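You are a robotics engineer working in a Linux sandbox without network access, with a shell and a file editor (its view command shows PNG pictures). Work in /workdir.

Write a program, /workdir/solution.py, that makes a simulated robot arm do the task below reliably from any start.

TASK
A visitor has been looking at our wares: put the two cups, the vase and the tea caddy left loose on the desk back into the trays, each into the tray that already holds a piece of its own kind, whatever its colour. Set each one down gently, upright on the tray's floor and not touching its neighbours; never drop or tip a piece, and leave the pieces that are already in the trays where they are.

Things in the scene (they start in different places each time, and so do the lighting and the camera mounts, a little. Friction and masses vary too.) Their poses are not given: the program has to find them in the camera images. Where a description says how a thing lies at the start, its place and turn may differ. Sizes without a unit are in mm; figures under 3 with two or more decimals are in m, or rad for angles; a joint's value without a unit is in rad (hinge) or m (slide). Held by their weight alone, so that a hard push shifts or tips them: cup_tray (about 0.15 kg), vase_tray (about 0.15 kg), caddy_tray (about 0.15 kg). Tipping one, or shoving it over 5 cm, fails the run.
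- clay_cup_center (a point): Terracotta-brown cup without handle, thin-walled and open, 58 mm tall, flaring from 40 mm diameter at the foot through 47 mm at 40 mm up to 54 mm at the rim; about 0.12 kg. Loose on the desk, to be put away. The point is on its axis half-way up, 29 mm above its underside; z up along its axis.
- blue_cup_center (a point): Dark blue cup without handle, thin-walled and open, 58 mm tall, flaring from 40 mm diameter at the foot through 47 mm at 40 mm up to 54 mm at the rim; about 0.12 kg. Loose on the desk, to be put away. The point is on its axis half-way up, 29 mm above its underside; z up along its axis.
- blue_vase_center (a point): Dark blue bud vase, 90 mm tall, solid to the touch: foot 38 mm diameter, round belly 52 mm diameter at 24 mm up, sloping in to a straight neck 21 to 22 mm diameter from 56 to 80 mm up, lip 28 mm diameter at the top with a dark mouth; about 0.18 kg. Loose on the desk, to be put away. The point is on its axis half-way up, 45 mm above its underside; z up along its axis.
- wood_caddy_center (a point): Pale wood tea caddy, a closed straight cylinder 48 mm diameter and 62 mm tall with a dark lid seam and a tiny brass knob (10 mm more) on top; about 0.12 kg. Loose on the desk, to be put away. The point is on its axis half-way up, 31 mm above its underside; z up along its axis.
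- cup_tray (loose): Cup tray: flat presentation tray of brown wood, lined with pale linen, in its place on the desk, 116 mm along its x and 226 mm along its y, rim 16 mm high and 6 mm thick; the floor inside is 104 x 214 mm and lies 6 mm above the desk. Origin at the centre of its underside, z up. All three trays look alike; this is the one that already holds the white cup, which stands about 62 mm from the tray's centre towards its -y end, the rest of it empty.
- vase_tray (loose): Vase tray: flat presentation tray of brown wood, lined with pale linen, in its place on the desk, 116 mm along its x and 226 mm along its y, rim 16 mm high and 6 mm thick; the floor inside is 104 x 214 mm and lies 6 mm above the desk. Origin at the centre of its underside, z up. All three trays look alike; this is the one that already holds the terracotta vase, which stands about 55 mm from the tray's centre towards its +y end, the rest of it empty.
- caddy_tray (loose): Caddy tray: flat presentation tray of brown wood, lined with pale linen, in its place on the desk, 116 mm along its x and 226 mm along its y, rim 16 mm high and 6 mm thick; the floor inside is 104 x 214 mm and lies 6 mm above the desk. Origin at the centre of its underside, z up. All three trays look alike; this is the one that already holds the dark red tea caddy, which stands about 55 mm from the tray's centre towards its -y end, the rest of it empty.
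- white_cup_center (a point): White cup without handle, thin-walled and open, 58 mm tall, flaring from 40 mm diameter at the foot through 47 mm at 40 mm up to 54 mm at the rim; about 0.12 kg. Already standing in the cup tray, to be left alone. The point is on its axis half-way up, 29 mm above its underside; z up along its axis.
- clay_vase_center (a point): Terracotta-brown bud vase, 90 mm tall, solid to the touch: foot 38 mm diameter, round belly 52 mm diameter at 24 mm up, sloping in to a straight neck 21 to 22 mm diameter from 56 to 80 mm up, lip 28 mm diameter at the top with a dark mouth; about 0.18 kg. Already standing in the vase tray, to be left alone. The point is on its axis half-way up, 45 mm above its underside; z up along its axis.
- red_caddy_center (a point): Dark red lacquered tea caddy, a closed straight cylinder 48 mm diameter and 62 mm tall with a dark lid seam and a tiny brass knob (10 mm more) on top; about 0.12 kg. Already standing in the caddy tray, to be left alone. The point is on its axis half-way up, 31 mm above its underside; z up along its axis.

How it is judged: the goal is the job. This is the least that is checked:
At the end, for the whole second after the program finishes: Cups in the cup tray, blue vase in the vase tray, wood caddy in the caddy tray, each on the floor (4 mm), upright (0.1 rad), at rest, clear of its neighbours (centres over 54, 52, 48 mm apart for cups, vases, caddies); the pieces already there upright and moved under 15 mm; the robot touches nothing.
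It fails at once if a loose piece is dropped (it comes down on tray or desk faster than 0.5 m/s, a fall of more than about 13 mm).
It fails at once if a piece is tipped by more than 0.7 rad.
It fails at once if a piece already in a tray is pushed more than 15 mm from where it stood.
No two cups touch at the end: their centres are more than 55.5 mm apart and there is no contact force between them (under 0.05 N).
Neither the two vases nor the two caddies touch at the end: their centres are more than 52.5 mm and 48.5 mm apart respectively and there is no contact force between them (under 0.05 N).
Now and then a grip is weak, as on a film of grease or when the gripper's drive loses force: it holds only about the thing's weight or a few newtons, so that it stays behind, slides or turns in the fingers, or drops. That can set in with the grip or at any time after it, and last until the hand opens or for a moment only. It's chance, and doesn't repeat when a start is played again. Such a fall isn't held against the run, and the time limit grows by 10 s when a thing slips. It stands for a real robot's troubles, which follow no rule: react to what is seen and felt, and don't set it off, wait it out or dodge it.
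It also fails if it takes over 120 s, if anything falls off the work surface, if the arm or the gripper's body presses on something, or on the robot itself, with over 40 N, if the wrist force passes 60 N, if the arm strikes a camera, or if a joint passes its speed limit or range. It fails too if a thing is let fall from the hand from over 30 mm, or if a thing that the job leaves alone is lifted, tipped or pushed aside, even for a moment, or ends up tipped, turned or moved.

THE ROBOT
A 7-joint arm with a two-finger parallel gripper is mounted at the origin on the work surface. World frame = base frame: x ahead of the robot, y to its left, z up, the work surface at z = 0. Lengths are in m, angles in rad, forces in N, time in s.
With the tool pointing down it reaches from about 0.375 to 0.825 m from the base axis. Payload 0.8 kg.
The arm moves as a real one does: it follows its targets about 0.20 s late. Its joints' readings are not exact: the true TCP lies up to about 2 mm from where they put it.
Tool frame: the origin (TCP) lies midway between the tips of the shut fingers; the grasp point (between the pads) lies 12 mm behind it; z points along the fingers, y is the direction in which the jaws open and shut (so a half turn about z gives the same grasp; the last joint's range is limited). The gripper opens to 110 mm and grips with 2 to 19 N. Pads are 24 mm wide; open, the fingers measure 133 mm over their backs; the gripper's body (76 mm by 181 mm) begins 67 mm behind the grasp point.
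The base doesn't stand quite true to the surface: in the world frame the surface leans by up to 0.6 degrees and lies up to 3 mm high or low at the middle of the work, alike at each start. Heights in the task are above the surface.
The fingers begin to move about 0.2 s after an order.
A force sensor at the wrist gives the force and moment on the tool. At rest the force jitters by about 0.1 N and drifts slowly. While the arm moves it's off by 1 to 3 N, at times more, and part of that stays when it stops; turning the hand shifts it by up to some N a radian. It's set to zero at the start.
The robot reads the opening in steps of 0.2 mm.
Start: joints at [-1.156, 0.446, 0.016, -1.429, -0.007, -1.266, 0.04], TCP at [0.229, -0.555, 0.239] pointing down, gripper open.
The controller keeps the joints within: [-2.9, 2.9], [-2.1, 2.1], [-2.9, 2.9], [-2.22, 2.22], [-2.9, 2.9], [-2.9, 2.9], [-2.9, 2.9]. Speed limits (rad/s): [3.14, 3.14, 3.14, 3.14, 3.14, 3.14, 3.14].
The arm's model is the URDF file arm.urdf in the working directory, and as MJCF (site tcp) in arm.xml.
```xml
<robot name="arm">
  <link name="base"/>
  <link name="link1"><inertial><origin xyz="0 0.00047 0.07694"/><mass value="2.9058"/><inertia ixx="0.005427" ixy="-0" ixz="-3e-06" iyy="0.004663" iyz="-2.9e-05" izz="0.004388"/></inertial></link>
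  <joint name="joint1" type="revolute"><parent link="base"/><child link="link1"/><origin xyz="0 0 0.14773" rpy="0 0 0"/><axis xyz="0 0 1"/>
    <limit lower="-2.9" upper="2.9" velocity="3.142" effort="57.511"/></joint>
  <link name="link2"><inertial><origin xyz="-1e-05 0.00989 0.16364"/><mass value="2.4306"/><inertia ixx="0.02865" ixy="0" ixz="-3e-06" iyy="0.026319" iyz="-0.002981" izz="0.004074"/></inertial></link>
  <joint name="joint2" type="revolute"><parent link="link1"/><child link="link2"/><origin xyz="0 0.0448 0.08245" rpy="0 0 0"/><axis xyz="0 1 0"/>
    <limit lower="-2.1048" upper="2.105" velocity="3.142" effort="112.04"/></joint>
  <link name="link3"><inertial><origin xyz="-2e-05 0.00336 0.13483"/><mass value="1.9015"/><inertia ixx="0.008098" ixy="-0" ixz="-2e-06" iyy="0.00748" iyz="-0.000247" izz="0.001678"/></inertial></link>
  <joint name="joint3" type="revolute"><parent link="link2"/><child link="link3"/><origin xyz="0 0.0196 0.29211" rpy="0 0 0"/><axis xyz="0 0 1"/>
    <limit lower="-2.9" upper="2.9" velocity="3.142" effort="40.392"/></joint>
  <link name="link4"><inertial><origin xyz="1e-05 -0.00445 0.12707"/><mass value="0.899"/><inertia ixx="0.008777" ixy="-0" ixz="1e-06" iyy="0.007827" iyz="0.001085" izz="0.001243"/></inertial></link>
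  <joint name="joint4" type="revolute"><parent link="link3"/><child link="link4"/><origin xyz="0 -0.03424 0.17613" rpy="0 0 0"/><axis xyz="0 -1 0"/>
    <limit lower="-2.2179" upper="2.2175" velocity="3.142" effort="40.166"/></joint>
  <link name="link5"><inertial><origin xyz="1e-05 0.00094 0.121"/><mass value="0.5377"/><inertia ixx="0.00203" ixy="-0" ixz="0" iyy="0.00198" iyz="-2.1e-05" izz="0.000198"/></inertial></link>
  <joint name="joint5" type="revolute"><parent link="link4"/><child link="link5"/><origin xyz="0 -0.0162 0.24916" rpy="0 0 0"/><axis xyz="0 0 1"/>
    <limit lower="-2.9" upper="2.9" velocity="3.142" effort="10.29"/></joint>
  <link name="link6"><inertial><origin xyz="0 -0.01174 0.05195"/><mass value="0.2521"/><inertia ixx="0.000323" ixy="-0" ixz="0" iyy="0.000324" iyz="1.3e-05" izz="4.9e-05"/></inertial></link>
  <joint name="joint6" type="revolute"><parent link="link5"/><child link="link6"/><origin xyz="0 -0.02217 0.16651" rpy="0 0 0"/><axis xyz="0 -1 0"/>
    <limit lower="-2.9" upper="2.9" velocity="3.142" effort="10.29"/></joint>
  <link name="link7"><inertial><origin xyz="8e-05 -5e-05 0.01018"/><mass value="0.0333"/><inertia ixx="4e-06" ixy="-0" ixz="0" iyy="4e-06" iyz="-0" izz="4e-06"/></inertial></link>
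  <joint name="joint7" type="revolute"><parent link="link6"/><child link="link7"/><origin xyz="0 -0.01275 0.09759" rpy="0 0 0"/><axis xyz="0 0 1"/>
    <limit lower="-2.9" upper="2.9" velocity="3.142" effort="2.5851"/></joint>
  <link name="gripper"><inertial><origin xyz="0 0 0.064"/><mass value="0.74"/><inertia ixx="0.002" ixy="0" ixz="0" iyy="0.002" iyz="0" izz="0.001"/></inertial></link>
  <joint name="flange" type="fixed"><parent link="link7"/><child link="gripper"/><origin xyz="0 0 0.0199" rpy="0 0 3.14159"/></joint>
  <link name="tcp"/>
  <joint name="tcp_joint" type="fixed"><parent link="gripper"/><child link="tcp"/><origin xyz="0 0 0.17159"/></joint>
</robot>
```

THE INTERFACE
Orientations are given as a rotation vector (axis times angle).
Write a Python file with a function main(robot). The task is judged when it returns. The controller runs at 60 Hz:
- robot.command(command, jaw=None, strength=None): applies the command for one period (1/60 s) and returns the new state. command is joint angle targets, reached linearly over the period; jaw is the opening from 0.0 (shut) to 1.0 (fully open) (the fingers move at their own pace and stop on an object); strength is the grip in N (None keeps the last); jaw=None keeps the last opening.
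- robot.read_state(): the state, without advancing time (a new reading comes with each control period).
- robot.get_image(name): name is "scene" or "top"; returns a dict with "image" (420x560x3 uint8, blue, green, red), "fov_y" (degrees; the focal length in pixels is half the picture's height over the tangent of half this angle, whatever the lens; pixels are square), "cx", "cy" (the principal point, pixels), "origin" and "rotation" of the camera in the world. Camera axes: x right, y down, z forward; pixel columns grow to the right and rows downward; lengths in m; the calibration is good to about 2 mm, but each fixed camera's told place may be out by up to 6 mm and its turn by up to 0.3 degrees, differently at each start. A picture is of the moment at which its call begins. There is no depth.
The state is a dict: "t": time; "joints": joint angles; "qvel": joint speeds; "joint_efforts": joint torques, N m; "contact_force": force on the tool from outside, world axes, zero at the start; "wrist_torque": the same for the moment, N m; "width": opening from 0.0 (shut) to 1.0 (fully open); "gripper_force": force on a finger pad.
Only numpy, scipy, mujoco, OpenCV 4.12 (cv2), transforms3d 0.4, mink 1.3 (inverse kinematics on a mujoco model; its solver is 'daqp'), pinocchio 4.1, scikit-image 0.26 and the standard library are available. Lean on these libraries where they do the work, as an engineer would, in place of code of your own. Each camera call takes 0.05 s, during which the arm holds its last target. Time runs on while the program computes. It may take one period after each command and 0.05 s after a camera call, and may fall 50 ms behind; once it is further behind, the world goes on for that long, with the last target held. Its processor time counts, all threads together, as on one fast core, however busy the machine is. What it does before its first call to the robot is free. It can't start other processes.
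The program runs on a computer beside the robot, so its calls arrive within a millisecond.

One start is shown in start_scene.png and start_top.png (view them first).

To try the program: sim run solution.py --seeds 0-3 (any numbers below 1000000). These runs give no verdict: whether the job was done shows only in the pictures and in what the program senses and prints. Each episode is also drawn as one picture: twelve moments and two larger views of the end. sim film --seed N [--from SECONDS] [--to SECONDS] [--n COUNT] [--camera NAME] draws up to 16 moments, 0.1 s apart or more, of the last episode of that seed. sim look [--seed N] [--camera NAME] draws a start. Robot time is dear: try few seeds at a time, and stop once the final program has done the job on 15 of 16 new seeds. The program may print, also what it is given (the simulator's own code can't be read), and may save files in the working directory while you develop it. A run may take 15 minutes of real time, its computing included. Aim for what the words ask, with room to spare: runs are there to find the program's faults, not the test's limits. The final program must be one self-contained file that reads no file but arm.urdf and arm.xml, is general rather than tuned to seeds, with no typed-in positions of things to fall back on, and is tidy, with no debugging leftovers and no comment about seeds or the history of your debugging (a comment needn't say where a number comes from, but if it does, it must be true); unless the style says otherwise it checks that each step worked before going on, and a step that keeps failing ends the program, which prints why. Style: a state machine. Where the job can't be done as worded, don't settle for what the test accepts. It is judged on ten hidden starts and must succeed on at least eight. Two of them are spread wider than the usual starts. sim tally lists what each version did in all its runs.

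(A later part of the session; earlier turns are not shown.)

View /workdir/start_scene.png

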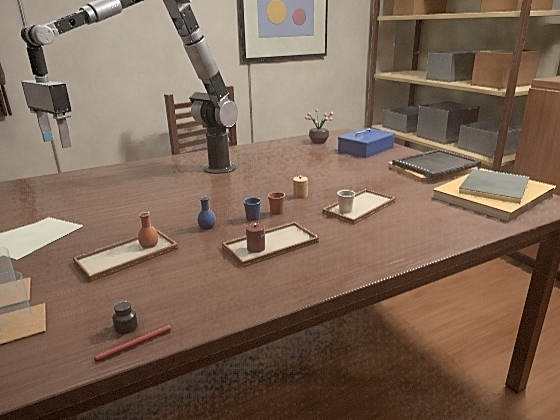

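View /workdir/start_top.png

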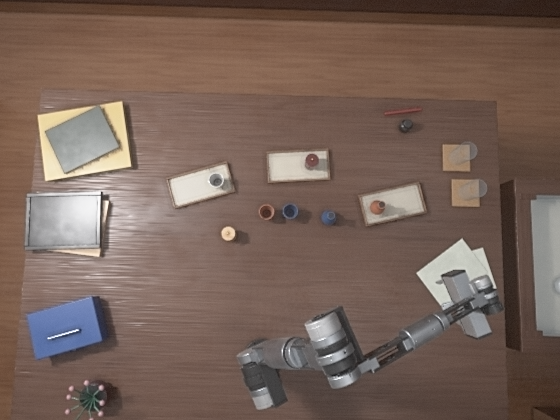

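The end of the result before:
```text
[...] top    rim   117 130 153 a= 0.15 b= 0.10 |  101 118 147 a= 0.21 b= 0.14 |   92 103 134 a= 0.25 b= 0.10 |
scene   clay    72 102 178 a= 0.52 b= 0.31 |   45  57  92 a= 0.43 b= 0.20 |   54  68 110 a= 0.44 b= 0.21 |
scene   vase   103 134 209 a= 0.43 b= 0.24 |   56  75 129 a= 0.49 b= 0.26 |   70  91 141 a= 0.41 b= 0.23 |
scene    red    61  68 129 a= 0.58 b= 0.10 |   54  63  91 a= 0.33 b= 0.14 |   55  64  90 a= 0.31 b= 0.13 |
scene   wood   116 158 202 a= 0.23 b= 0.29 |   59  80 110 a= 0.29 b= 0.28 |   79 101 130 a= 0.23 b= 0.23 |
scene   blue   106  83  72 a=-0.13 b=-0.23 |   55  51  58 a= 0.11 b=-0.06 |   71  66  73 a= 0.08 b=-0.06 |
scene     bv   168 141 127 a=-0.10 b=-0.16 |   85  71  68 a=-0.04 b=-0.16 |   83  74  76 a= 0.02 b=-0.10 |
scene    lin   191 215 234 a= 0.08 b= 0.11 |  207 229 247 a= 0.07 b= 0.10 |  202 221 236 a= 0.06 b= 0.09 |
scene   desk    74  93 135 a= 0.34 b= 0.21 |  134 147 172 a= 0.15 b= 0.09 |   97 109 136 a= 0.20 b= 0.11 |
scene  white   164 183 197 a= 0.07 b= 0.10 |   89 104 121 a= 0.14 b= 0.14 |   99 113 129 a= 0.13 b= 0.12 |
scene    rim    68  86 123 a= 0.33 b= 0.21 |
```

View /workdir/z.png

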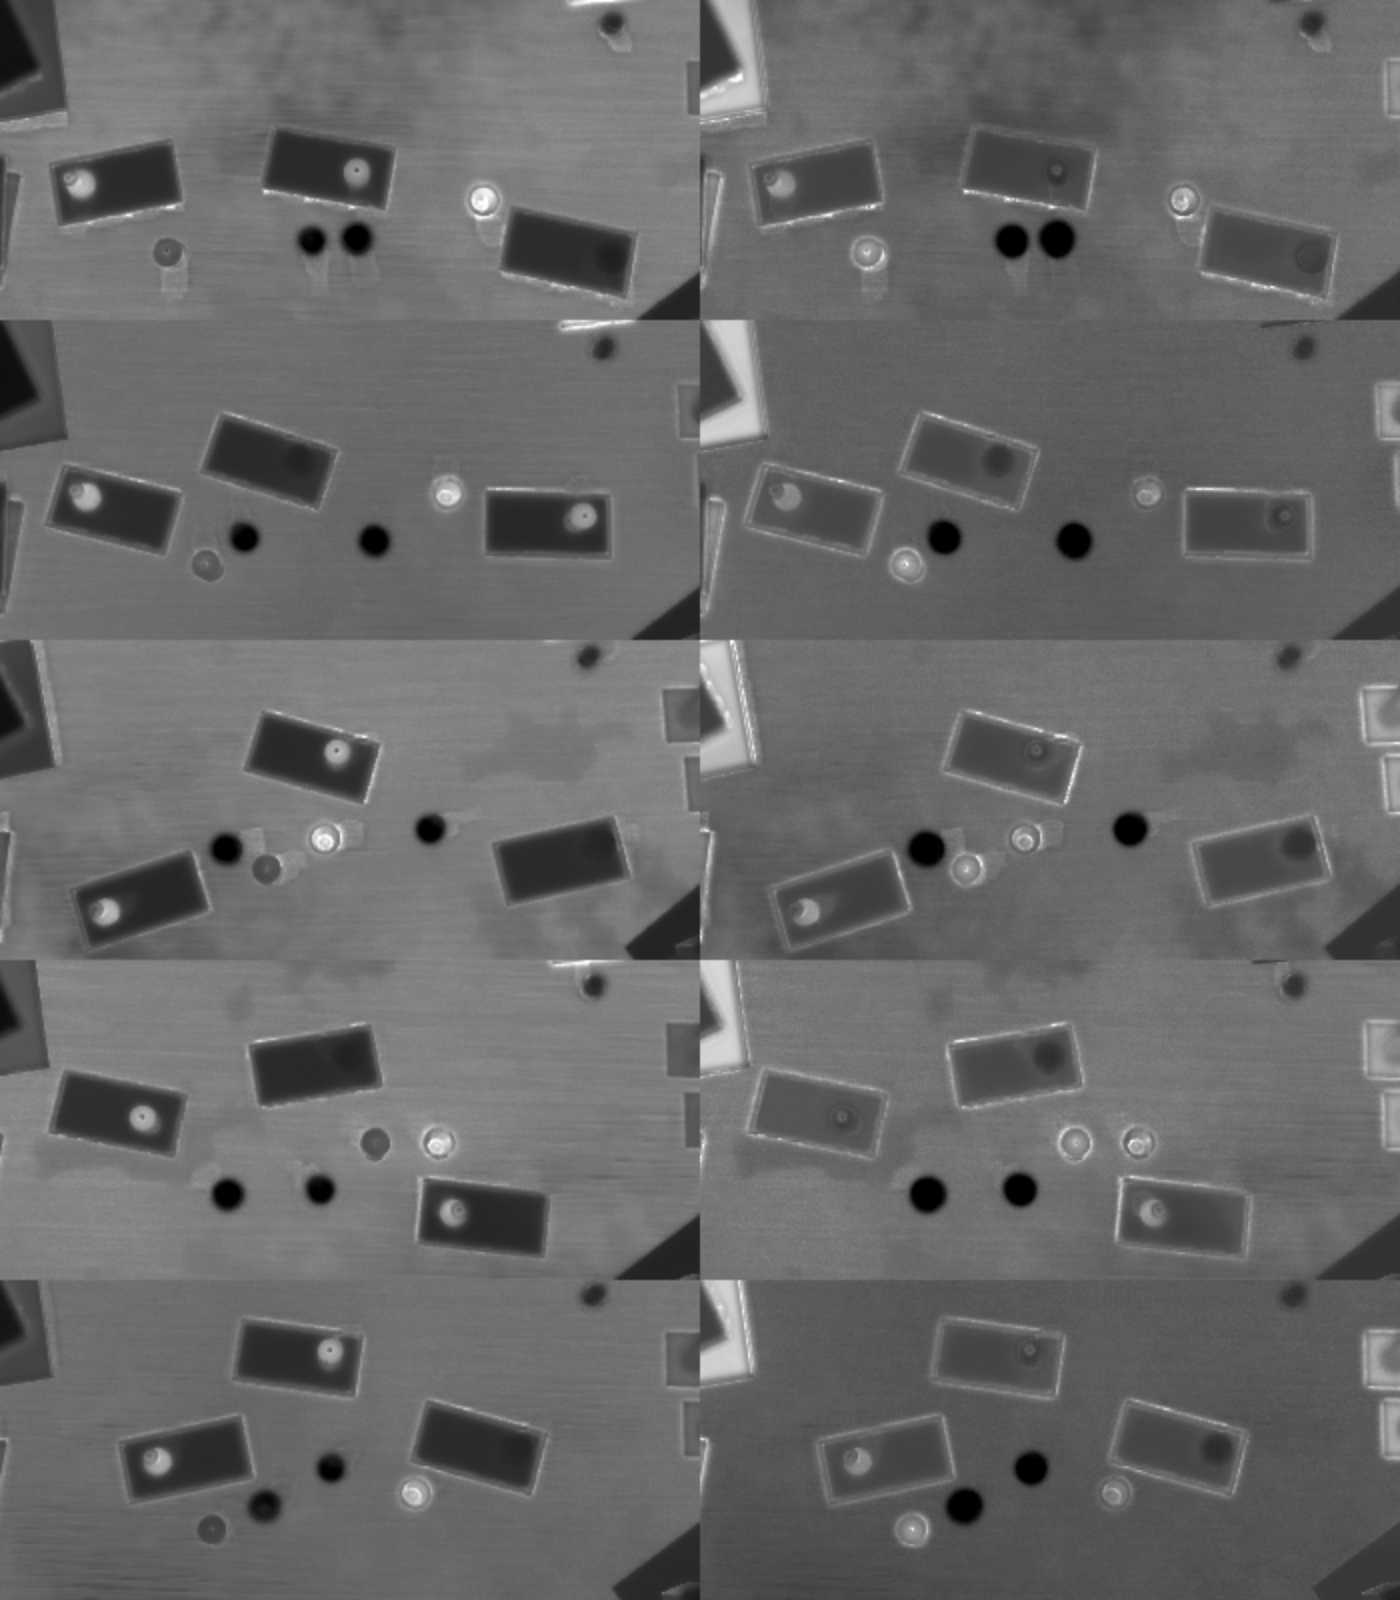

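```bash
cd /workdir; cat > v3.py <<'E'
import pickle,cv2,numpy as np,glob
from scipy.ndimage import map_coordinates,gaussian_filter
d=pickle.load(open(sorted(glob.glob('cap/*'))[0],'rb'))
def line(cam,p,q,ch):
    im=np.mean([x['image'] for x in d[cam]],0); l=np.log(im+8); f=l[...,1]-l[...,0] if ch else l[...,1]
    f=gaussian_filter(f,.8); p,q=np.array(p,float),np.array(q,float); t=(q-p)/np.linalg.norm(q-p); n=np.array([-t[1],t[0]]); s=np.arange(-5,5,.1); o=[]
    for u in np.linspace(0,1,14):
        g=0
        for k in range(-8,9):
            P=p+(q-p)*u+k*t+s[:,None]*n; g=g+map_coordinates(f,P.T[::-1],order=3)
        o.append(s[np.argmax(abs(np.gradient(g)))])
    o=np.array(o); u=np.arange(14); print(cam,(o-np.polyval(np.polyfit(u,o,1),u)).round(1))
line('top',(70,94),(495,102),1); line('top',(56,105),(27,405),1); line('scene',(70,406),(548,214),0)
E
python v3.py
```

```text
top [-0.9 -0.6 -0.5 -0.4  0.3  1.4  1.4  1.5 -1.1  1.5 -1.2 -0.7 -0.2 -0.5]
top [ 0.6 -0.9 -3.1  0.6  2.9  2.1  1.   0.2  0.4 -6.5  0.8  0.8  0.7  0.5]
scene [-4.2 -2.1  0.2  2.7  5.3 -4.  -1.2  1.5  4.1  5.8 -3.8  2.1 -2.4 -4.1]
```

```bash
cd /workdir; cat > v3.py <<'E'
import pickle,cv2,numpy as np,glob
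d=pickle.load(open(sorted(glob.glob('cap/*'))[0],'rb'))
def strip(cam,p,q):
    im=np.mean([x['image'] for x in d[cam]],0).astype('f4'); p,q=np.array(p,float),np.array(q,float); t=(q-p)/np.linalg.norm(q-p); n=np.array([-t[1],t[0]])
    P=(p+(q-p)*np.linspace(0,1,900)[None,:,None]+np.linspace(-15,15,240)[:,None,None]*n).astype('f4')
    return np.clip(cv2.remap(im,P[...,0],P[...,1],cv2.INTER_CUBIC)*1.4,0,255).astype('u1')
cv2.imwrite('z.png',np.vstack([strip('top',(58,94),(508,103)),strip('top',(57,95),(26,418)),strip('scene',(30,418),(559,212)),strip('scene',(0,178),(330,133))]))
E
python v3.py
```

View /workdir/z.png

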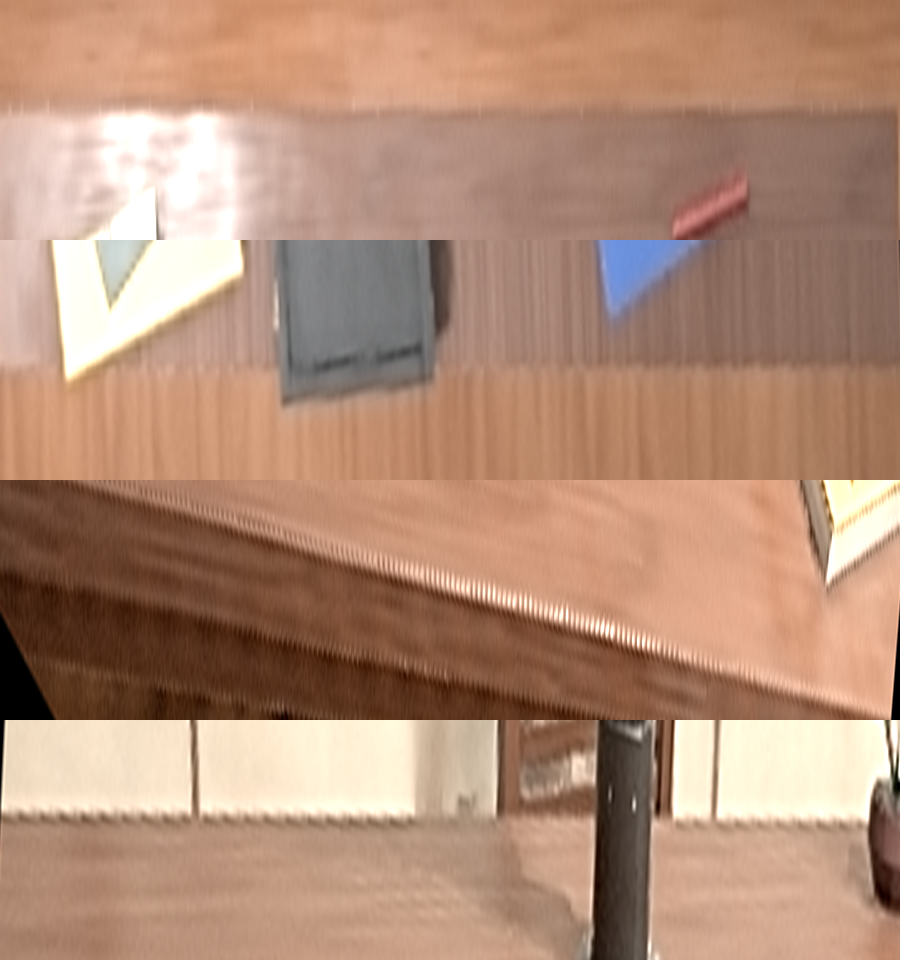

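```bash
cd /workdir; cat > p1.py <<'E'
"""Put the loose cups, vase and tea caddy back into the trays of their kind.

The program is a state machine (see Job). It first calibrates both cameras on
its own fingertips, then finds trays and pieces by fitting their known outlines
to the pictures. Each piece is gripped from above, carried low around the other
pieces, and lowered until the wrist feels the tray. After every piece, and after
every slip, the arm moves aside and the cameras decide what is left to do.

Lengths are in m, angles in rad, forces in N and times in s, unless marked.
"""
import itertools
from dataclasses import dataclass

import cv2
import mink
import mujoco
import numpy as np
from scipy.interpolate import CubicSpline
from scipy.ndimage import gaussian_filter1d
from scipy.optimize import least_squares
from scipy.spatial.transform import Rotation
from skimage.graph import route_through_array

cv2.setNumThreads(1)


class Failure(Exception):
    """The job cannot go on; the message says why."""


# ------------------------------------------------------------------- things

@dataclass(frozen=True)
class Kind:
    name: str
    profile: tuple      # (height, radius) pairs in mm, from the foot up
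    tip_height: float   # fingertips above the underside when gripping
    grip_width: float   # opening expected with the piece in the fingers

    @property
    def height(self):
        return self.profile[-1][0] / 1000

    @property
    def radius(self):
        return max(r for _, r in self.profile) / 1000


CUP = Kind("cup", ((0, 20), (40, 23.5), (58, 27)), 0.039, 0.054)
CADDY = Kind("caddy", ((0, 24), (62, 24)), 0.042, 0.048)
VASE = Kind("vase", ((0, 19), (10, 23.5), (24, 26), (36, 24), (46, 18), (56, 11),
                     (80, 10.5), (90, 14)), 0.056, 0.022)

TRAY_OUTER = np.array([0.058, 0.113])   # half sizes
TRAY_INNER = np.array([0.052, 0.107])
TRAY_FLOOR = 0.006
TRAY_RIM = 0.016
RESIDENT_OFFSET = 0.058                 # from a tray's centre to the piece already in it
REACH = (0.375, 0.825)


@dataclass(eq=False)
class Piece:
    colour: str
    kind: Kind
    xy: np.ndarray = None
    standing: bool = True    # the pictures match the upright shape on its support
    attempts: int = 0

    def __str__(self):
        return f"{self.colour} {self.kind.name}"


@dataclass(eq=False)
class Tray:
    xy: np.ndarray
    yaw: float

    def to_world(self, local):
        return self.xy + np.asarray(local) @ turn(self.yaw).T

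    def to_local(self, xy):
        return (np.asarray(xy) - self.xy) @ turn(self.yaw)

    def depth(self, xy, half=TRAY_INNER):
        """How far points lie inside the floor's (or another) edge; negative outside."""
        over = np.abs(self.to_local(xy)) - half
        return -np.linalg.norm(np.maximum(over, 0), axis=-1) - np.minimum(over.max(axis=-1), 0)


def turn(angle):
    c, s = np.cos(angle), np.sin(angle)
    return np.array([[c, -s], [s, c]])


def distance(a, b):
    return np.linalg.norm(np.asarray(a) - b, axis=-1)


def in_work_area(xy, margin):
    radius = distance(xy, 0)
    return ((radius > REACH[0] - margin) & (radius < REACH[1] + margin)
            & (xy[..., 0] > 0.45 * np.abs(xy[..., 1])))


# ------------------------------------------------------------------- vision

class Camera:
    """A pinhole camera: the pose it reports, plus a correction (shift, turn)."""

    def __init__(self, shot):
        self.focal = shot["image"].shape[0] / 2 / np.tan(np.radians(shot["fov_y"]) / 2)
        self.centre = np.array([shot["cx"], shot["cy"]])
        self.told_origin = np.array(shot["origin"])
        self.told_axes = Rotation.from_rotvec(shot["rotation"]).as_matrix()
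        self.correct(np.zeros(6))

    def correct(self, correction):
        self.origin = self.told_origin + correction[:3]
        self.axes = cv2.Rodrigues(correction[3:])[0] @ self.told_axes

    def project(self, points):
        local = (np.asarray(points) - self.origin) @ self.axes
        return self.centre + self.focal * local[..., :2] / local[..., 2:]

    def unproject(self, pixels, z):
        """The (x, y) at which pixels' rays reach the height z."""
        flat = (np.asarray(pixels) - self.centre) / self.focal
        rays = flat @ self.axes[:, :2].T + self.axes[:, 2]
        return self.origin[:2] + rays[..., :2] * (z - self.origin[2]) / rays[..., 2:]


class View:
    """A picture split into log brightness and two log colour ratios, which shadows hardly change."""

    def __init__(self, camera, image):
        self.camera = camera
        blue, green, red = cv2.split(np.log(image.astype(np.float32) + 8))
        self.light, self.red, self.yellow = green, red - green, green - blue
        channels = cv2.GaussianBlur(cv2.merge([green, 3 * self.red, 3 * self.yellow]), (0, 0), 0.6)
        self.grad_x = cv2.Sobel(channels, -1, 1, 0, scale=1 / 8)
        self.grad_y = cv2.Sobel(channels, -1, 0, 1, scale=1 / 8)

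    def slope(self, points, normals):
        """Outward slope of the three channels at points (shifts x n x 2)."""
        return (sample(self.grad_x, points) * normals[:, :1]
                + sample(self.grad_y, points) * normals[:, 1:])


def sample(image, pixels):
    return cv2.remap(image, pixels.astype(np.float32), None, cv2.INTER_LINEAR,
                     borderMode=cv2.BORDER_REPLICATE)


def square_grid(half, step):
    ticks = np.arange(-half, half + step / 2, step)
    return np.stack(np.meshgrid(ticks, ticks), axis=-1).reshape(-1, 2)


def best_shift(score, reach):
    """The pixel shift within reach that maximises score(shifts), and that score."""
    shifts = square_grid(reach, 0.5)
    shifts = shifts[np.argmax(score(shifts))] + square_grid(0.4, 0.1)
    scores = score(shifts)
    return shifts[np.argmax(scores)], scores.max()


def peaks(response, count, spacing):
    """The (column, row) of the highest points of a map, kept some way apart."""
    response, found = response.copy(), []
    for _ in range(count):
        found.append(cv2.minMaxLoc(response)[3])
        cv2.circle(response, found[-1], spacing, -1e9, -1)
    return found


def paint(polygons, corner, size, zoom):
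    """Mask of the union of the convex hulls of pixel sets, magnified by zoom."""
    mask = np.zeros((int(size[1] * zoom), int(size[0] * zoom)), np.uint8)
    for polygon in polygons:
        fixed = np.round(((polygon - corner + 0.5) * zoom - 0.5) * 16).astype(np.int32)
        cv2.fillConvexPoly(mask, cv2.convexHull(fixed), 1, shift=4)
    return mask


def with_normals(loop):
    along = np.roll(loop, -1, axis=0) - np.roll(loop, 1, axis=0)
    return loop, along[:, ::-1] * [1, -1] / distance(along, 0)[:, None]


class Outline:
    """The silhouette and top edge of an upright piece as one camera sees it."""
    ZOOM = 6

    def __init__(self, camera, kind, base):
        angles = np.linspace(0, 2 * np.pi, 32, endpoint=False)
        circle = np.stack([np.cos(angles), np.sin(angles), 0 * angles], axis=1)
        rings = np.array([camera.project(base + (r * circle + [0, 0, z]) / 1000)
                          for z, r in kind.profile])
        corner = rings.min(axis=(0, 1)) - 2
        mask = paint([np.vstack(pair) for pair in zip(rings, rings[1:])], corner,
                     rings.max(axis=(0, 1)) + 2 - corner, self.ZOOM)
        border = cv2.findContours(mask, cv2.RETR_EXTERNAL, cv2.CHAIN_APPROX_NONE)[0][0][:, 0]
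        border = gaussian_filter1d(border.astype(float), 3, axis=0, mode="wrap")[::self.ZOOM]
        self.border = ((border + 0.5) / self.ZOOM - 0.5 + corner).astype(np.float32)
        self.points, self.normals = map(
            np.vstack, zip(with_normals(self.border), with_normals(rings[-1, ::2])))
        self.middle = camera.project(base + [0, 0, kind.height / 2])
        self.range = distance(base, camera.origin)

    def covers(self, points):
        return np.array([cv2.pointPolygonTest(self.border, (float(u), float(v)), True) > -1.5
                         for u, v in points])


@dataclass
class Sighting:
    pixel: np.ndarray   # where the piece's middle appears
    score: float        # strength of the edges along the outline, 0 to 1
    visible: float      # share of the outline that no other piece hides


def sight(view, kind, base, reach, others=()):
    """Slide a piece's outline onto the picture's edges; others are outlines that may hide it."""
    outline = Outline(view.camera, kind, base)
    shown = np.ones(len(outline.points), bool)
    for other in others:
        if other.range < outline.range and distance(other.middle, outline.middle) < 45:
            shown &= ~other.covers(outline.points)
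    if shown.mean() < 0.2:
        return Sighting(outline.middle, 0.0, shown.mean())

    def score(shifts):
        slope = view.slope(outline.points[shown] + shifts[:, None], outline.normals[shown])
        strength = np.linalg.norm(slope, axis=-1)
        return (strength / (strength + 0.2)).mean(axis=1)

    shift, best = best_shift(score, reach)
    return Sighting(outline.middle + shift, best, shown.mean())


def sight_fingertips(camera, images, openings, position, axes):
    """Where the TCP appears, from two pictures that differ only in the jaws' opening.

    Returns the pixel and how well the change matches the fingers' shape (-1 to 1).
    """
    half, reach, zoom = 30, 6, 4
    section = ((0, 0, 6.5), (-26, 0, 7.5), (-45, 5, 11.5), (-60, 5, 11))  # z, inner y, outer y; mm
    expected = camera.project(position)
    corner, size = np.round(expected) - half, (2 * half + 1,) * 2

    def fingers(opening, section, grow=0):
        parts = []
        for side in (-1, 1):
            rings = [[(x, side * (opening * 500 + y), z) for x in (-12 - grow, 12 + grow)
                      for y in (inner - grow, outer + grow)] for z, inner, outer in section]
            rings = camera.project(position + np.array(rings) @ axes.T / 1000)
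            parts += [np.vstack(pair) for pair in zip(rings, rings[1:])]
        return paint(parts, corner, size, zoom)

    def level(change, floor):
        return change / np.maximum(cv2.dilate(change, np.ones((4 * zoom + 1,) * 2)), floor)

    model = np.maximum(*(fingers(o, section) for o in openings)).astype(np.float32)
    model = level(cv2.GaussianBlur(model, (0, 0), 0.6 * zoom), 0.4)
    window = np.maximum(*(fingers(o, ((16, 0, 7), (-24, 0, 7)), 9) for o in openings))
    change = np.linalg.norm(images[0].astype(np.float32) - images[1], axis=2)
    change = cv2.getRectSubPix(change, size, tuple(corner + half))
    change = level(cv2.resize(change, None, fx=zoom, fy=zoom, interpolation=cv2.INTER_CUBIC), 35)
    inner = (slice(reach * zoom, -reach * zoom),) * 2
    match = cv2.matchTemplate(change, model[inner], cv2.TM_CCOEFF_NORMED, mask=window[inner])
    _, best, _, place = cv2.minMaxLoc(np.nan_to_num(match, posinf=0, neginf=0))
    return expected + np.array(place) / zoom - reach, best


def fit_tray(view, tray, z, reach):
    """Fit the linen's edge; returns the tray and the strength of its weakest side."""
    ticks = np.linspace(-0.85, 0.85, 16)[:, None]
    sides = np.array([[1, 0], [0, 1], [-1, 0], [0, -1]])
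    edge = np.vstack([(side + ticks * side[::-1]) * TRAY_INNER for side in sides])
    outward = np.repeat(sides, len(ticks), axis=0)

    def pixels(tray, local):
        return view.camera.project(np.c_[tray.to_world(local), np.full(len(local), z)])

    def strength(tray, shifts):
        points = pixels(tray, edge)
        normals = pixels(tray, edge + 0.001 * outward) - points
        slope = view.slope(points + shifts[:, None], normals / distance(normals, 0)[:, None])
        return np.clip(slope @ np.array([-0.5, 1, 0]), 0, 0.5)

    for swing, reach in ((0.04, reach), (0.01, 0.5)):
        fits = []
        for yaw in tray.yaw + swing * np.arange(-2, 3):
            turned = Tray(tray.xy, yaw)
            shift, score = best_shift(lambda s: strength(turned, s).mean(axis=1), reach)
            xy = view.camera.unproject(view.camera.project([*tray.xy, z]) + shift, z)
            fits.append((score, Tray(xy, yaw)))
        tray = max(fits, key=lambda fit: fit[0])[1]
    return tray, np.median(strength(tray, np.zeros((1, 2))).reshape(4, -1), axis=1).min()


def colour_map(view, colour):
    """How much more of a colour each piece-sized spot holds than its surroundings."""
    if colour == "blue":
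        plain = np.clip(0.08 - view.yellow - view.red, 0, 0.4)
    elif colour == "wood":
        plain = np.clip(view.yellow - 0.4 * view.red - 0.03, 0, 0.15) * np.clip(
            2.5 * (view.light - np.median(view.light[::4, ::4])), 0, 1) * 3
    else:
        plain = np.clip(view.red + view.yellow - 0.25, 0, 0.5)
    return cv2.GaussianBlur(plain, (0, 0), 3) - cv2.GaussianBlur(plain, (0, 0), 10)


class Desk:
    """What is known of the cameras, the desk's surface, the trays and the pieces."""
    PIXEL_NOISE = 0.4
    MIN_EDGE = 0.33

    def __init__(self, shots):
        self.cameras = {name: Camera(shot) for name, shot in shots.items()}
        self.plane = np.zeros(3)    # height in the middle of the work, slopes along x and y
        self.views = {}
        self.trays = {}
        self.loose = [Piece("clay", CUP), Piece("blue", CUP), Piece("blue", VASE), Piece("wood", CADDY)]
        self.residents = [Piece("white", CUP), Piece("clay", VASE), Piece("red", CADDY)]
        self.pieces = self.loose + self.residents

    def show(self, images):
        self.views = {name: View(self.cameras[name], image) for name, image in images.items()}

    def height(self, xy):
        return self.plane[0] + (np.asarray(xy) - [np.mean(REACH), 0]) @ self.plane[1:]

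    def base(self, xy):
        """The point on which a piece at xy stands: on a tray's floor or on the desk."""
        in_tray = any(tray.depth(xy) > 0 for tray in self.trays.values())
        return np.array([*xy, self.height(xy) + TRAY_FLOOR * in_tray])

    def others(self, piece):
        return [p for p in self.pieces if p is not piece and p.xy is not None]

    def sightings(self, piece, xy, reach):
        """Fit a piece near xy from above, then from the side where that puts it."""
        top, side = self.views["top"], self.views["scene"]
        base = self.base(xy)
        above = sight(top, piece.kind, base, reach)
        xy = top.camera.unproject(above.pixel, base[2] + piece.kind.height / 2)
        hiding = [Outline(side.camera, p.kind, self.base(p.xy)) for p in self.others(piece)]
        return xy, {"top": above, "scene": sight(side, piece.kind, self.base(xy), 3, hiding)}

    def match(self, seen):
        """One score for both cameras' sightings, each counting as far as it has a clear view."""
        return np.average([s.score for s in seen.values()],
                          weights=[s.visible ** 2 for s in seen.values()])

    def usable(self, seen):
        return {name: s for name, s in seen.items() if s.visible > 0.55 and s.score > 0.25}

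    def measure(self, piece, reach=2):
        """Refine a piece's place from both cameras and judge whether it stands there."""
        xy, seen = self.sightings(piece, piece.xy, reach)
        middle = self.base(xy) + [0, 0, piece.kind.height / 2]

        def misfit(offset):
            errors = [(self.cameras[name].project(middle + offset) - s.pixel) / self.PIXEL_NOISE
                      for name, s in self.usable(seen).items()]
            return np.concatenate(errors + [offset / [0.003, 0.003, 0.002]])

        offset = least_squares(misfit, np.zeros(3), x_scale=1e-3, loss="soft_l1").x
        piece.xy = xy + offset[:2]
        piece.standing = self.match(seen) > self.MIN_EDGE
        piece.dbg = (seen, offset)  # DBG

    def spots(self, colour, count):
        """Places in the work area that look most like a piece of a colour, with their contrast."""
        view = self.views["top"]
        response = colour_map(view, colour)
        rows, columns = np.indices(response.shape)
        places = view.camera.unproject(np.stack([columns, rows], axis=-1), 0.045)
        response[~in_work_area(places, 0.04)] = -1
        return [(places[v, u], response[v, u]) for u, v in peaks(response, count, 11)]

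    def search(self, pieces):
        """Look for pieces of one colour anywhere that no other piece is known to stand."""
        for piece in pieces:
            piece.xy = None
        spots = [(xy, contrast) for xy, contrast in self.spots(pieces[0].colour, 6)
                 if contrast > 0.03 and all(distance(xy, p.xy) > 0.035 for p in self.others(None))]
        if len(spots) < len(pieces):
            raise Failure(f"cannot find the {' and the '.join(map(str, pieces))}")
        fits = {}
        for piece, (i, (xy, contrast)) in itertools.product(pieces, enumerate(spots)):
            xy, seen = self.sightings(piece, xy, 4)
            fits[piece, i] = xy, self.match(seen) + min(contrast, 0.15)
        self.dbg.append((pieces[0].colour, [round(float(c), 2) for _, c in spots], [round(f[1], 2) for f in fits.values()]))  # DBG
        choice = max(itertools.permutations(range(len(spots)), len(pieces)),
                     key=lambda order: sum(fits[pair][1] for pair in zip(pieces, order)))
        for pair in zip(pieces, choice):
            pair[0].xy = fits[pair][0]

    def find_trays(self):
        """The three best matches of a pale rectangle with a brown border."""
        view, cell = self.views["top"], 0.005
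        xs, ys = np.arange(0.15, 1.0, cell), np.arange(-0.8, 0.8, cell)
        grid = np.stack(np.meshgrid(xs, ys), axis=-1)
        pixels = view.camera.project(np.dstack([grid, np.full(grid.shape[:2], TRAY_FLOOR)]))
        pale = sample(view.light - 3 * view.red - np.abs(view.yellow - 0.05), pixels)
        linen = np.clip(pale - np.median(pale), 0, 1)
        patch = square_grid(26 * cell, cell).reshape(53, 53, 2)
        yaws, scores = np.arange(-np.pi / 2, np.pi / 2, 0.12), []
        for yaw in yaws:
            depth = Tray(np.zeros(2), yaw).depth(patch)
            inside, border = depth > 0, (depth < 0) & (depth > -0.012)
            scores.append(cv2.filter2D(linen, -1, inside / inside.sum() - border / border.sum()))
        best = np.where(in_work_area(grid, 0.02), np.max(scores, axis=0), -1).astype(np.float32)
        fits = [fit_tray(view, Tray(grid[v, u], yaws[np.argmax([s[v, u] for s in scores])]),
                         self.tray_edge_height(grid[v, u]), 2.5) for u, v in peaks(best, 5, 22)]
        fits.sort(key=lambda fit: -fit[1])
        self.dbg = [[round(float(f[1]), 2) for f in fits]]  # DBG
        if fits[2][1] < 0.05:
            raise Failure("cannot find three trays")
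        return [tray for tray, _ in fits[:3]]

    def tray_edge_height(self, xy):
        return self.height(xy) + (TRAY_FLOOR + TRAY_RIM) / 2

    def find_residents(self, trays):
        """Name each tray after the piece in it, and turn its frame so that piece is at -y."""
        self.trays = dict(enumerate(trays))
        view, fits = self.views["top"], {}
        for piece, tray, end in itertools.product(self.residents, trays, (-1, 1)):
            xy, seen = self.sightings(piece, tray.to_world([0, end * RESIDENT_OFFSET]), 5)
            disc = (seen["top"].pixel + square_grid(4, 1))[None]
            coloured = np.clip(sample(view.red, disc).mean() / 0.2, 0, 1)
            fit = self.match(seen) + 0.2 * (1 - coloured if piece.colour == "white" else coloured)
            if (piece, tray) not in fits or fit > fits[piece, tray][0]:
                fits[piece, tray] = fit, xy, end
        order = max(itertools.permutations(trays),
                    key=lambda order: sum(fits[pair][0] for pair in zip(self.residents, order)))
        self.dbg.append(sorted(round(sum(fits[pair][0] for pair in zip(self.residents, o)), 2) for o in itertools.permutations(trays))[-2:])  # DBG
        self.trays = {}
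        for piece, tray in zip(self.residents, order):
            _, piece.xy, end = fits[piece, tray]
            self.trays[piece.kind] = Tray(tray.xy, tray.yaw + np.pi * (end > 0))

    def find_all(self):
        self.find_residents(self.find_trays())
        for colour in ("wood", "clay", "blue"):
            self.search([p for p in self.loose if p.colour == colour])

    def measure_all(self):
        for kind, tray in self.trays.items():
            self.trays[kind], _ = fit_tray(self.views["top"], tray, self.tray_edge_height(tray.xy), 2)
        for piece in self.pieces:
            self.measure(piece)

    def adjust(self, marks):
        """Fit both cameras' corrections and the desk's plane to the fingertip marks and the pieces.

        marks holds (camera name, TCP position, pixel).
        """
        pieces = self.others(None)
        seen = [self.usable(self.sightings(p, p.xy, 2)[1]) for p in pieces]
        raised = [self.base(p.xy)[2] - self.height(p.xy) + p.kind.height / 2 for p in pieces]
        spread = np.r_[np.tile([0.003] * 3 + [0.0025] * 3, 2), 0.002, 0.006, 0.006,
                       np.full(2 * len(pieces), 0.02)]

        def misfit(scaled):
            values = scaled * spread
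            for i, camera in enumerate(self.cameras.values()):
                camera.correct(values[6 * i:6 * i + 6])
            self.plane = values[12:15]
            errors = [self.cameras[name].project(point) - pixel for name, point, pixel in marks]
            for piece, shift, sights, z in zip(pieces, values[15:].reshape(-1, 2), seen, raised):
                middle = [*(piece.xy + shift), self.height(piece.xy) + z]
                errors += [self.cameras[name].project(middle) - s.pixel for name, s in sights.items()]
            return np.r_[np.ravel(errors) / self.PIXEL_NOISE, scaled]

        fit = least_squares(misfit, np.zeros(len(spread)), loss="soft_l1", f_scale=2, ftol=1e-4)
        self.res = misfit(fit.x)[:-len(spread)] * self.PIXEL_NOISE  # DBG
        misfit(fit.x)
E
cat > t1.py <<'E'
import pickle,glob,time,sys
from p1 import *
np.set_printoptions(suppress=True,linewidth=220,precision=2)
rows=[]
for f in sorted(glob.glob('cal/*')):
    o=pickle.load(open(f,'rb')); t=time.process_time()
    d=Desk({n:o[0][n] for n in('top','scene')}); marks=[]; s=''
    for k in(2,4):
        for n in d.cameras:
            px,sc=sight_fingertips(d.cameras[n],[o[k+i][n]['image'] for i in(0,1)],[o[k+i]['s']['width']*.11 for i in (0,1)],*o[k+1]['fk'])
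            marks.append((n,o[k+1]['fk'][0],px)); s+=' %s %s %.2f'%(n,px-d.cameras[n].project(o[k]['fk'][0]),sc)
    print(f,s); d.adjust(marks)
    d.show({n:(o[0][n]['image']*.5+o[1][n]['image']*.5) for n in d.cameras})
    d.find_all(); d.adjust(marks); t1=time.process_time(); d.measure_all()
    print('  ',d.dbg); print('   plane',d.plane*1000,'marks',d.res[:8],'rms',d.res[8:].std().round(2),abs(d.res[8:]).max().round(2),'t',round(t1-t,2),round(time.process_time()-t1,2))
    print('   ',' | '.join('%.2f %.2f v%.1f'%(p.dbg[0]['top'].score,p.dbg[0]['scene'].score,p.dbg[0]['scene'].visible) for p in d.pieces))
    print('   ',*[d.trays[p.kind].to_local(p.xy)*1000 for p in d.residents], *[p.xy for p in d.loose])
    row=[]
    for p in d.pieces:
      for n,h in(('top',13),('scene',21)):
        ol=Outline(d.cameras[n],p.kind,d.base(p.xy)); c=np.round(ol.middle); S=126/(2*h+1)
        im=cv2.resize(cv2.getRectSubPix(o[0][n]['image'],(2*h+1,)*2,tuple(map(float,c))),(126,126),interpolation=cv2.INTER_CUBIC)
        for q in ol.points: cv2.circle(im,tuple(((q-c+h+.5)*S).astype(int)),0,(0,255,0),-1)
        row.append(im)
    rows.append(np.hstack(row))
cv2.imwrite('z.png',np.vstack(rows))
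E
OMP_NUM_THREADS=1 python t1.py
```

View /workdir/z.png

```text
cal/2722515.pkl  top [ 0.64 -1.26] 0.86 scene [ 0.63 -1.72] 0.67 top [ 0.68 -0.52] 0.79 scene [ 1.35 -2.77] 0.75
   [[0.2, 0.19, 0.19, 0.01, 0.0], [np.float64(2.05), np.float64(2.21)], ('wood', [0.24, 0.21, 0.2, 0.11, 0.09, 0.08], [np.float64(0.7), np.float64(0.5), np.float64(0.54), np.float64(0.44), np.float64(0.45), np.float64(0.47)]), ('clay', [0.23, 0.1, 0.1, 0.09, 0.09], [np.float64(0.64), np.float64(0.45), np.float64(0.29), np.float64(0.34), np.float64(0.29)]), ('blue', [0.27, 0.24, 0.04, 0.04, 0.04, 0.04], [np.float64(0.77), np.float64(0.67), np.float64(0.28), np.float64(0.31), np.float64(0.29), np.float64(0.24), np.float64(0.63), np.float64(0.71), np.float64(0.33), np.float64(0.36), np.float64(0.25), np.float64(0.2)])]
   plane [ -1.11  -4.49 -10.5 ] marks [ 0.31  0.36  0.88 -0.16  0.21 -0.15 -0.23  0.62] rms 0.54 2.04 t 0.92 0.11
    0.52 0.46 v1.0 | 0.61 0.62 v1.0 | 0.56 0.57 v0.8 | 0.58 0.52 v1.0 | 0.43 0.50 v1.0 | 0.58 0.51 v1.0 | 0.58 0.64 v1.0
    [ 10.58 -71.68] [ -8.63 -60.17] [ -4.71 -50.05] [ 0.5  -0.26] [ 0.43 -0.04] [0.43 0.04] [0.4  0.28]
cal/2765141.pkl  top [0.13 1.48] 0.88 scene [-1.11 -2.22] 0.81 top [0.68 0.74] 0.85 scene [-1.4  -2.52] 0.67
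   [[0.2, 0.18, 0.16, 0.0, 0.0], [np.float64(1.96), np.float64(2.22)], ('wood', [0.25, 0.2, 0.17, 0.17, 0.14, 0.12], [np.float64(0.65), np.float64(0.48), np.float64(0.52), np.float64(0.52), np.float64(0.49), np.float64(0.46)]), ('clay', [0.24, 0.07, 0.07, 0.06], [np.float64(0.71), np.float64(0.38), np.float64(0.43), np.float64(0.41)]), ('blue', [0.28, 0.27, 0.04, 0.04, 0.03], [np.float64(0.76), np.float64(0.67), np.float64(0.24), np.float64(0.26), np.float64(0.37), np.float64(0.58), np.float64(0.71), np.float64(0.19), np.float64(0.29), np.float64(0.33)])]
   plane [ 0.05  8.43 -9.11] marks [ 0.07 -0.42 -0.02 -0.09 -0.13  0.26  0.08  0.3 ] rms 0.51 1.38 t 0.64 0.07
    0.46 0.66 v1.0 | 0.59 0.63 v1.0 | 0.55 0.58 v0.8 | 0.57 0.51 v0.5 | 0.36 0.54 v1.0 | 0.59 0.65 v1.0 | 0.56 0.54 v1.0
    [  5.   -51.55] [ -3.69 -52.95] [  4.38 -53.36] [ 0.56 -0.21] [ 0.47 -0.08] [0.48 0.15] [0.43 0.22]
cal/2824207.pkl  top [0.39 1.49] 0.84 scene [-2.36 -0.47] 0.82 top [0.17 2.24] 0.92 scene [-2.4  -0.78] 0.72
   [[0.19, 0.16, 0.16, 0.0, 0.0], [np.float64(1.99), np.float64(2.23)], ('wood', [0.29, 0.2, 0.19, 0.17, 0.16, 0.13], [np.float64(0.73), np.float64(0.49), np.float64(0.52), np.float64(0.52), np.float64(0.5), np.float64(0.5)]), ('clay', [0.24, 0.08, 0.07, 0.07], [np.float64(0.67), np.float64(0.43), np.float64(0.45), np.float64(0.44)]), ('blue', [0.28, 0.26, 0.03, 0.03, 0.03], [np.float64(0.77), np.float64(0.64), np.float64(0.24), np.float64(0.28), np.float64(0.38), np.float64(0.6), np.float64(0.72), np.float64(0.2), np.float64(0.29), np.float64(0.37)])]
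   plane [-2.22 -4.18 -5.51] marks [-0.11  0.26  0.2  -0.    0.24 -0.25  0.1   0.29] rms 0.83 2.31 t 0.87 0.07
    0.47 0.59 v0.8 | 0.57 0.67 v1.0 | 0.51 0.62 v1.0 | 0.61 0.55 v1.0 | 0.35 0.40 v1.0 | 0.59 0.64 v1.0 | 0.60 0.66 v1.0
    [ 18.22 -81.72] [  3.7  -59.46] [ -9.69 -50.14] [ 0.5  -0.03] [0.41 0.17] [ 0.57 -0.24] [ 0.4  -0.13]
cal/2854095.pkl  top [-0.13 -0.02] 0.73 scene [-0.85 -0.96] 0.48 top [ 0.18 -0.77] 0.81 scene [-1.15 -0.02] 0.72
   [[0.16, 0.14, 0.14, 0.0, 0.0], [np.float64(2.08), np.float64(2.34)], ('wood', [0.26, 0.2, 0.16, 0.13, 0.11, 0.11], [np.float64(0.74), np.float64(0.5), np.float64(0.51), np.float64(0.38), np.float64(0.42), np.float64(0.39)]), ('clay', [0.29, 0.1, 0.09, 0.09], [np.float64(0.75), np.float64(0.41), np.float64(0.44), np.float64(0.52)]), ('blue', [0.28, 0.26, 0.04, 0.04, 0.03], [np.float64(0.8), np.float64(0.66), np.float64(0.3), np.float64(0.37), np.float64(0.28), np.float64(0.7), np.float64(0.72), np.float64(0.31), np.float64(0.38), np.float64(0.27)])]
   plane [ -0.84  -3.33 -16.88] marks [ 0.43 -0.12  0.4   0.44  0.21  0.34  0.2  -0.2 ] rms 0.51 1.63 t 0.56 0.07
    0.54 0.73 v0.7 | 0.64 0.67 v1.0 | 0.53 0.62 v0.9 | 0.65 0.53 v1.0 | 0.45 0.51 v1.0 | 0.55 0.71 v1.0 | 0.57 0.68 v1.0
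    [ 21.62 -56.94] [  6.06 -62.13] [ -7.2  -44.57] [0.45 0.15] [ 0.61 -0.25] [0.4  0.24] [ 0.39 -0.15]
cal/2858241.pkl  top [-0.62 -2.51] 0.92 scene [ 0.89 -0.46] 0.51 top [-0.58 -3.02] 0.82 scene [-0.4  -0.77] 0.68
   [[0.22, 0.18, 0.15, 0.0, 0.0], [np.float64(2.06), np.float64(2.28)], ('wood', [0.23, 0.2, 0.16, 0.12, 0.11, 0.09], [np.float64(0.75), np.float64(0.5), np.float64(0.52), np.float64(0.48), np.float64(0.33), np.float64(0.46)]), ('clay', [0.2, 0.08, 0.08, 0.08], [np.float64(0.75), np.float64(0.44), np.float64(0.39), np.float64(0.33)]), ('blue', [0.28, 0.27, 0.03, 0.03, 0.03], [np.float64(0.81), np.float64(0.68), np.float64(0.29), np.float64(0.36), np.float64(0.33), np.float64(0.64), np.float64(0.75), np.float64(0.24), np.float64(0.34), np.float64(0.35)])]
   plane [ 2.75 -1.69 -5.4 ] marks [ 0.04 -0.12 -0.23 -0.23  0.25  0.28  0.47  0.01] rms 0.23 0.54 t 0.77 0.1
    0.52 0.69 v1.0 | 0.62 0.69 v1.0 | 0.57 0.63 v1.0 | 0.63 0.58 v1.0 | 0.41 0.49 v1.0 | 0.58 0.73 v1.0 | 0.55 0.63 v1.0
    [ 15.02 -66.44] [  1.98 -63.01] [  3.26 -41.  ] [ 0.51 -0.01] [0.49 0.17] [ 0.52 -0.2 ] [0.46 0.1 ]
cal/3074098.pkl  top [ 1.39 -0.51] 0.85 scene [0.88 2.04] 0.77 top [ 0.93 -0.76] 0.77 scene [0.6  1.48] 0.61
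   [[0.19, 0.18, 0.11, 0.0, 0.0], [np.float64(1.89), np.float64(2.12)], ('wood', [0.24, 0.2, 0.17, 0.14, 0.12, 0.11], [np.float64(0.71), np.float64(0.48), np.float64(0.49), np.float64(0.49), np.float64(0.42), np.float64(0.3)]), ('clay', [0.18, 0.08, 0.08, 0.07], [np.float64(0.7), np.float64(0.39), np.float64(0.37), np.float64(0.42)]), ('blue', [0.28, 0.26, 0.04, 0.04, 0.03], [np.float64(0.75), np.float64(0.66), np.float64(0.26), np.float64(0.36), np.float64(0.23), np.float64(0.6), np.float64(0.71), np.float64(0.33), np.float64(0.33), np.float64(0.2)])]
   plane [-2.03 -1.09 -1.36] marks [-0.31  0.09  0.04 -0.06  0.28  0.04 -0.09  0.18] rms 0.4 1.28 t 0.88 0.12
    0.49 0.60 v1.0 | 0.62 0.58 v1.0 | 0.55 0.57 v1.0 | 0.66 0.47 v1.0 | 0.39 0.38 v1.0 | 0.55 0.60 v1.0 | 0.59 0.57 v1.0
    [ 18.39 -86.16] [  2.99 -54.42] [ -4.58 -53.4 ] [ 0.53 -0.21] [0.43 0.15] [ 0.45 -0.01] [ 0.53 -0.1 ]
cal/3122658.pkl  top [0.14 0.23] 0.81 scene [ 1.88 -0.47] 0.52 top [ 0.17 -0.76] 0.68 scene [ 1.36 -0.52] 0.67
   [[0.15, 0.15, 0.12, 0.0, 0.0], [np.float64(1.93), np.float64(2.19)], ('wood', [0.25, 0.2, 0.18, 0.17, 0.13, 0.12], [np.float64(0.7), np.float64(0.47), np.float64(0.5), np.float64(0.51), np.float64(0.44), np.float64(0.46)]), ('clay', [0.22, 0.07, 0.06, 0.06], [np.float64(0.69), np.float64(0.37), np.float64(0.41), np.float64(0.28)]), ('blue', [0.25, 0.22], [np.float64(0.6), np.float64(0.71), np.float64(0.68), np.float64(0.53)])]
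   plane [ -1.18   0.63 -12.33] marks [ 0.15 -0.29  0.15  0.09  0.12  0.31 -0.08  0.18] rms 0.56 2.4 t 0.83 0.13
    0.46 0.62 v1.0 | 0.53 0.59 v1.0 | 0.51 0.55 v1.0 | 0.58 0.56 v1.0 | 0.40 0.48 v1.0 | 0.58 0.61 v1.0 | 0.55 0.57 v1.0
    [  3.34 -68.1 ] [ -0.13 -51.81] [  1.31 -54.7 ] [ 0.47 -0.18] [0.43 0.09] [ 0.51 -0.02] [0.39 0.18]
cal/3125765.pkl  top [ 1.14 -0.26] 0.88 scene [-0.62  0.04] 0.78 top [0.69 0.23] 0.83 scene [-0.9  -0.27] 0.70
   [[0.16, 0.15, 0.13, 0.0, 0.0], [np.float64(1.86), np.float64(2.09)], ('wood', [0.2, 0.2, 0.17, 0.15, 0.12, 0.1], [np.float64(0.47), np.float64(0.71), np.float64(0.55), np.float64(0.52), np.float64(0.45), np.float64(0.45)]), ('clay', [0.24, 0.06, 0.06], [np.float64(0.7), np.float64(0.46), np.float64(0.39)]), ('blue', [0.25, 0.24, 0.04, 0.03], [np.float64(0.73), np.float64(0.59), np.float64(0.35), np.float64(0.31), np.float64(0.58), np.float64(0.68), np.float64(0.34), np.float64(0.27)])]
   plane [-1.32 -7.07 -4.15] marks [-0.43  0.28 -0.04 -0.12  0.32 -0.09  0.17  0.22] rms 0.72 2.29 t 0.92 0.12
    0.48 0.63 v1.0 | 0.56 0.62 v0.8 | 0.47 0.59 v1.0 | 0.60 0.52 v1.0 | 0.41 0.30 v1.0 | 0.50 0.60 v1.0 | 0.57 0.64 v1.0
    [  7.35 -77.69] [ -0.93 -54.64] [-10.34 -50.83] [0.55 0.17] [0.49 0.24] [ 0.54 -0.25] [ 0.45 -0.05]
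```

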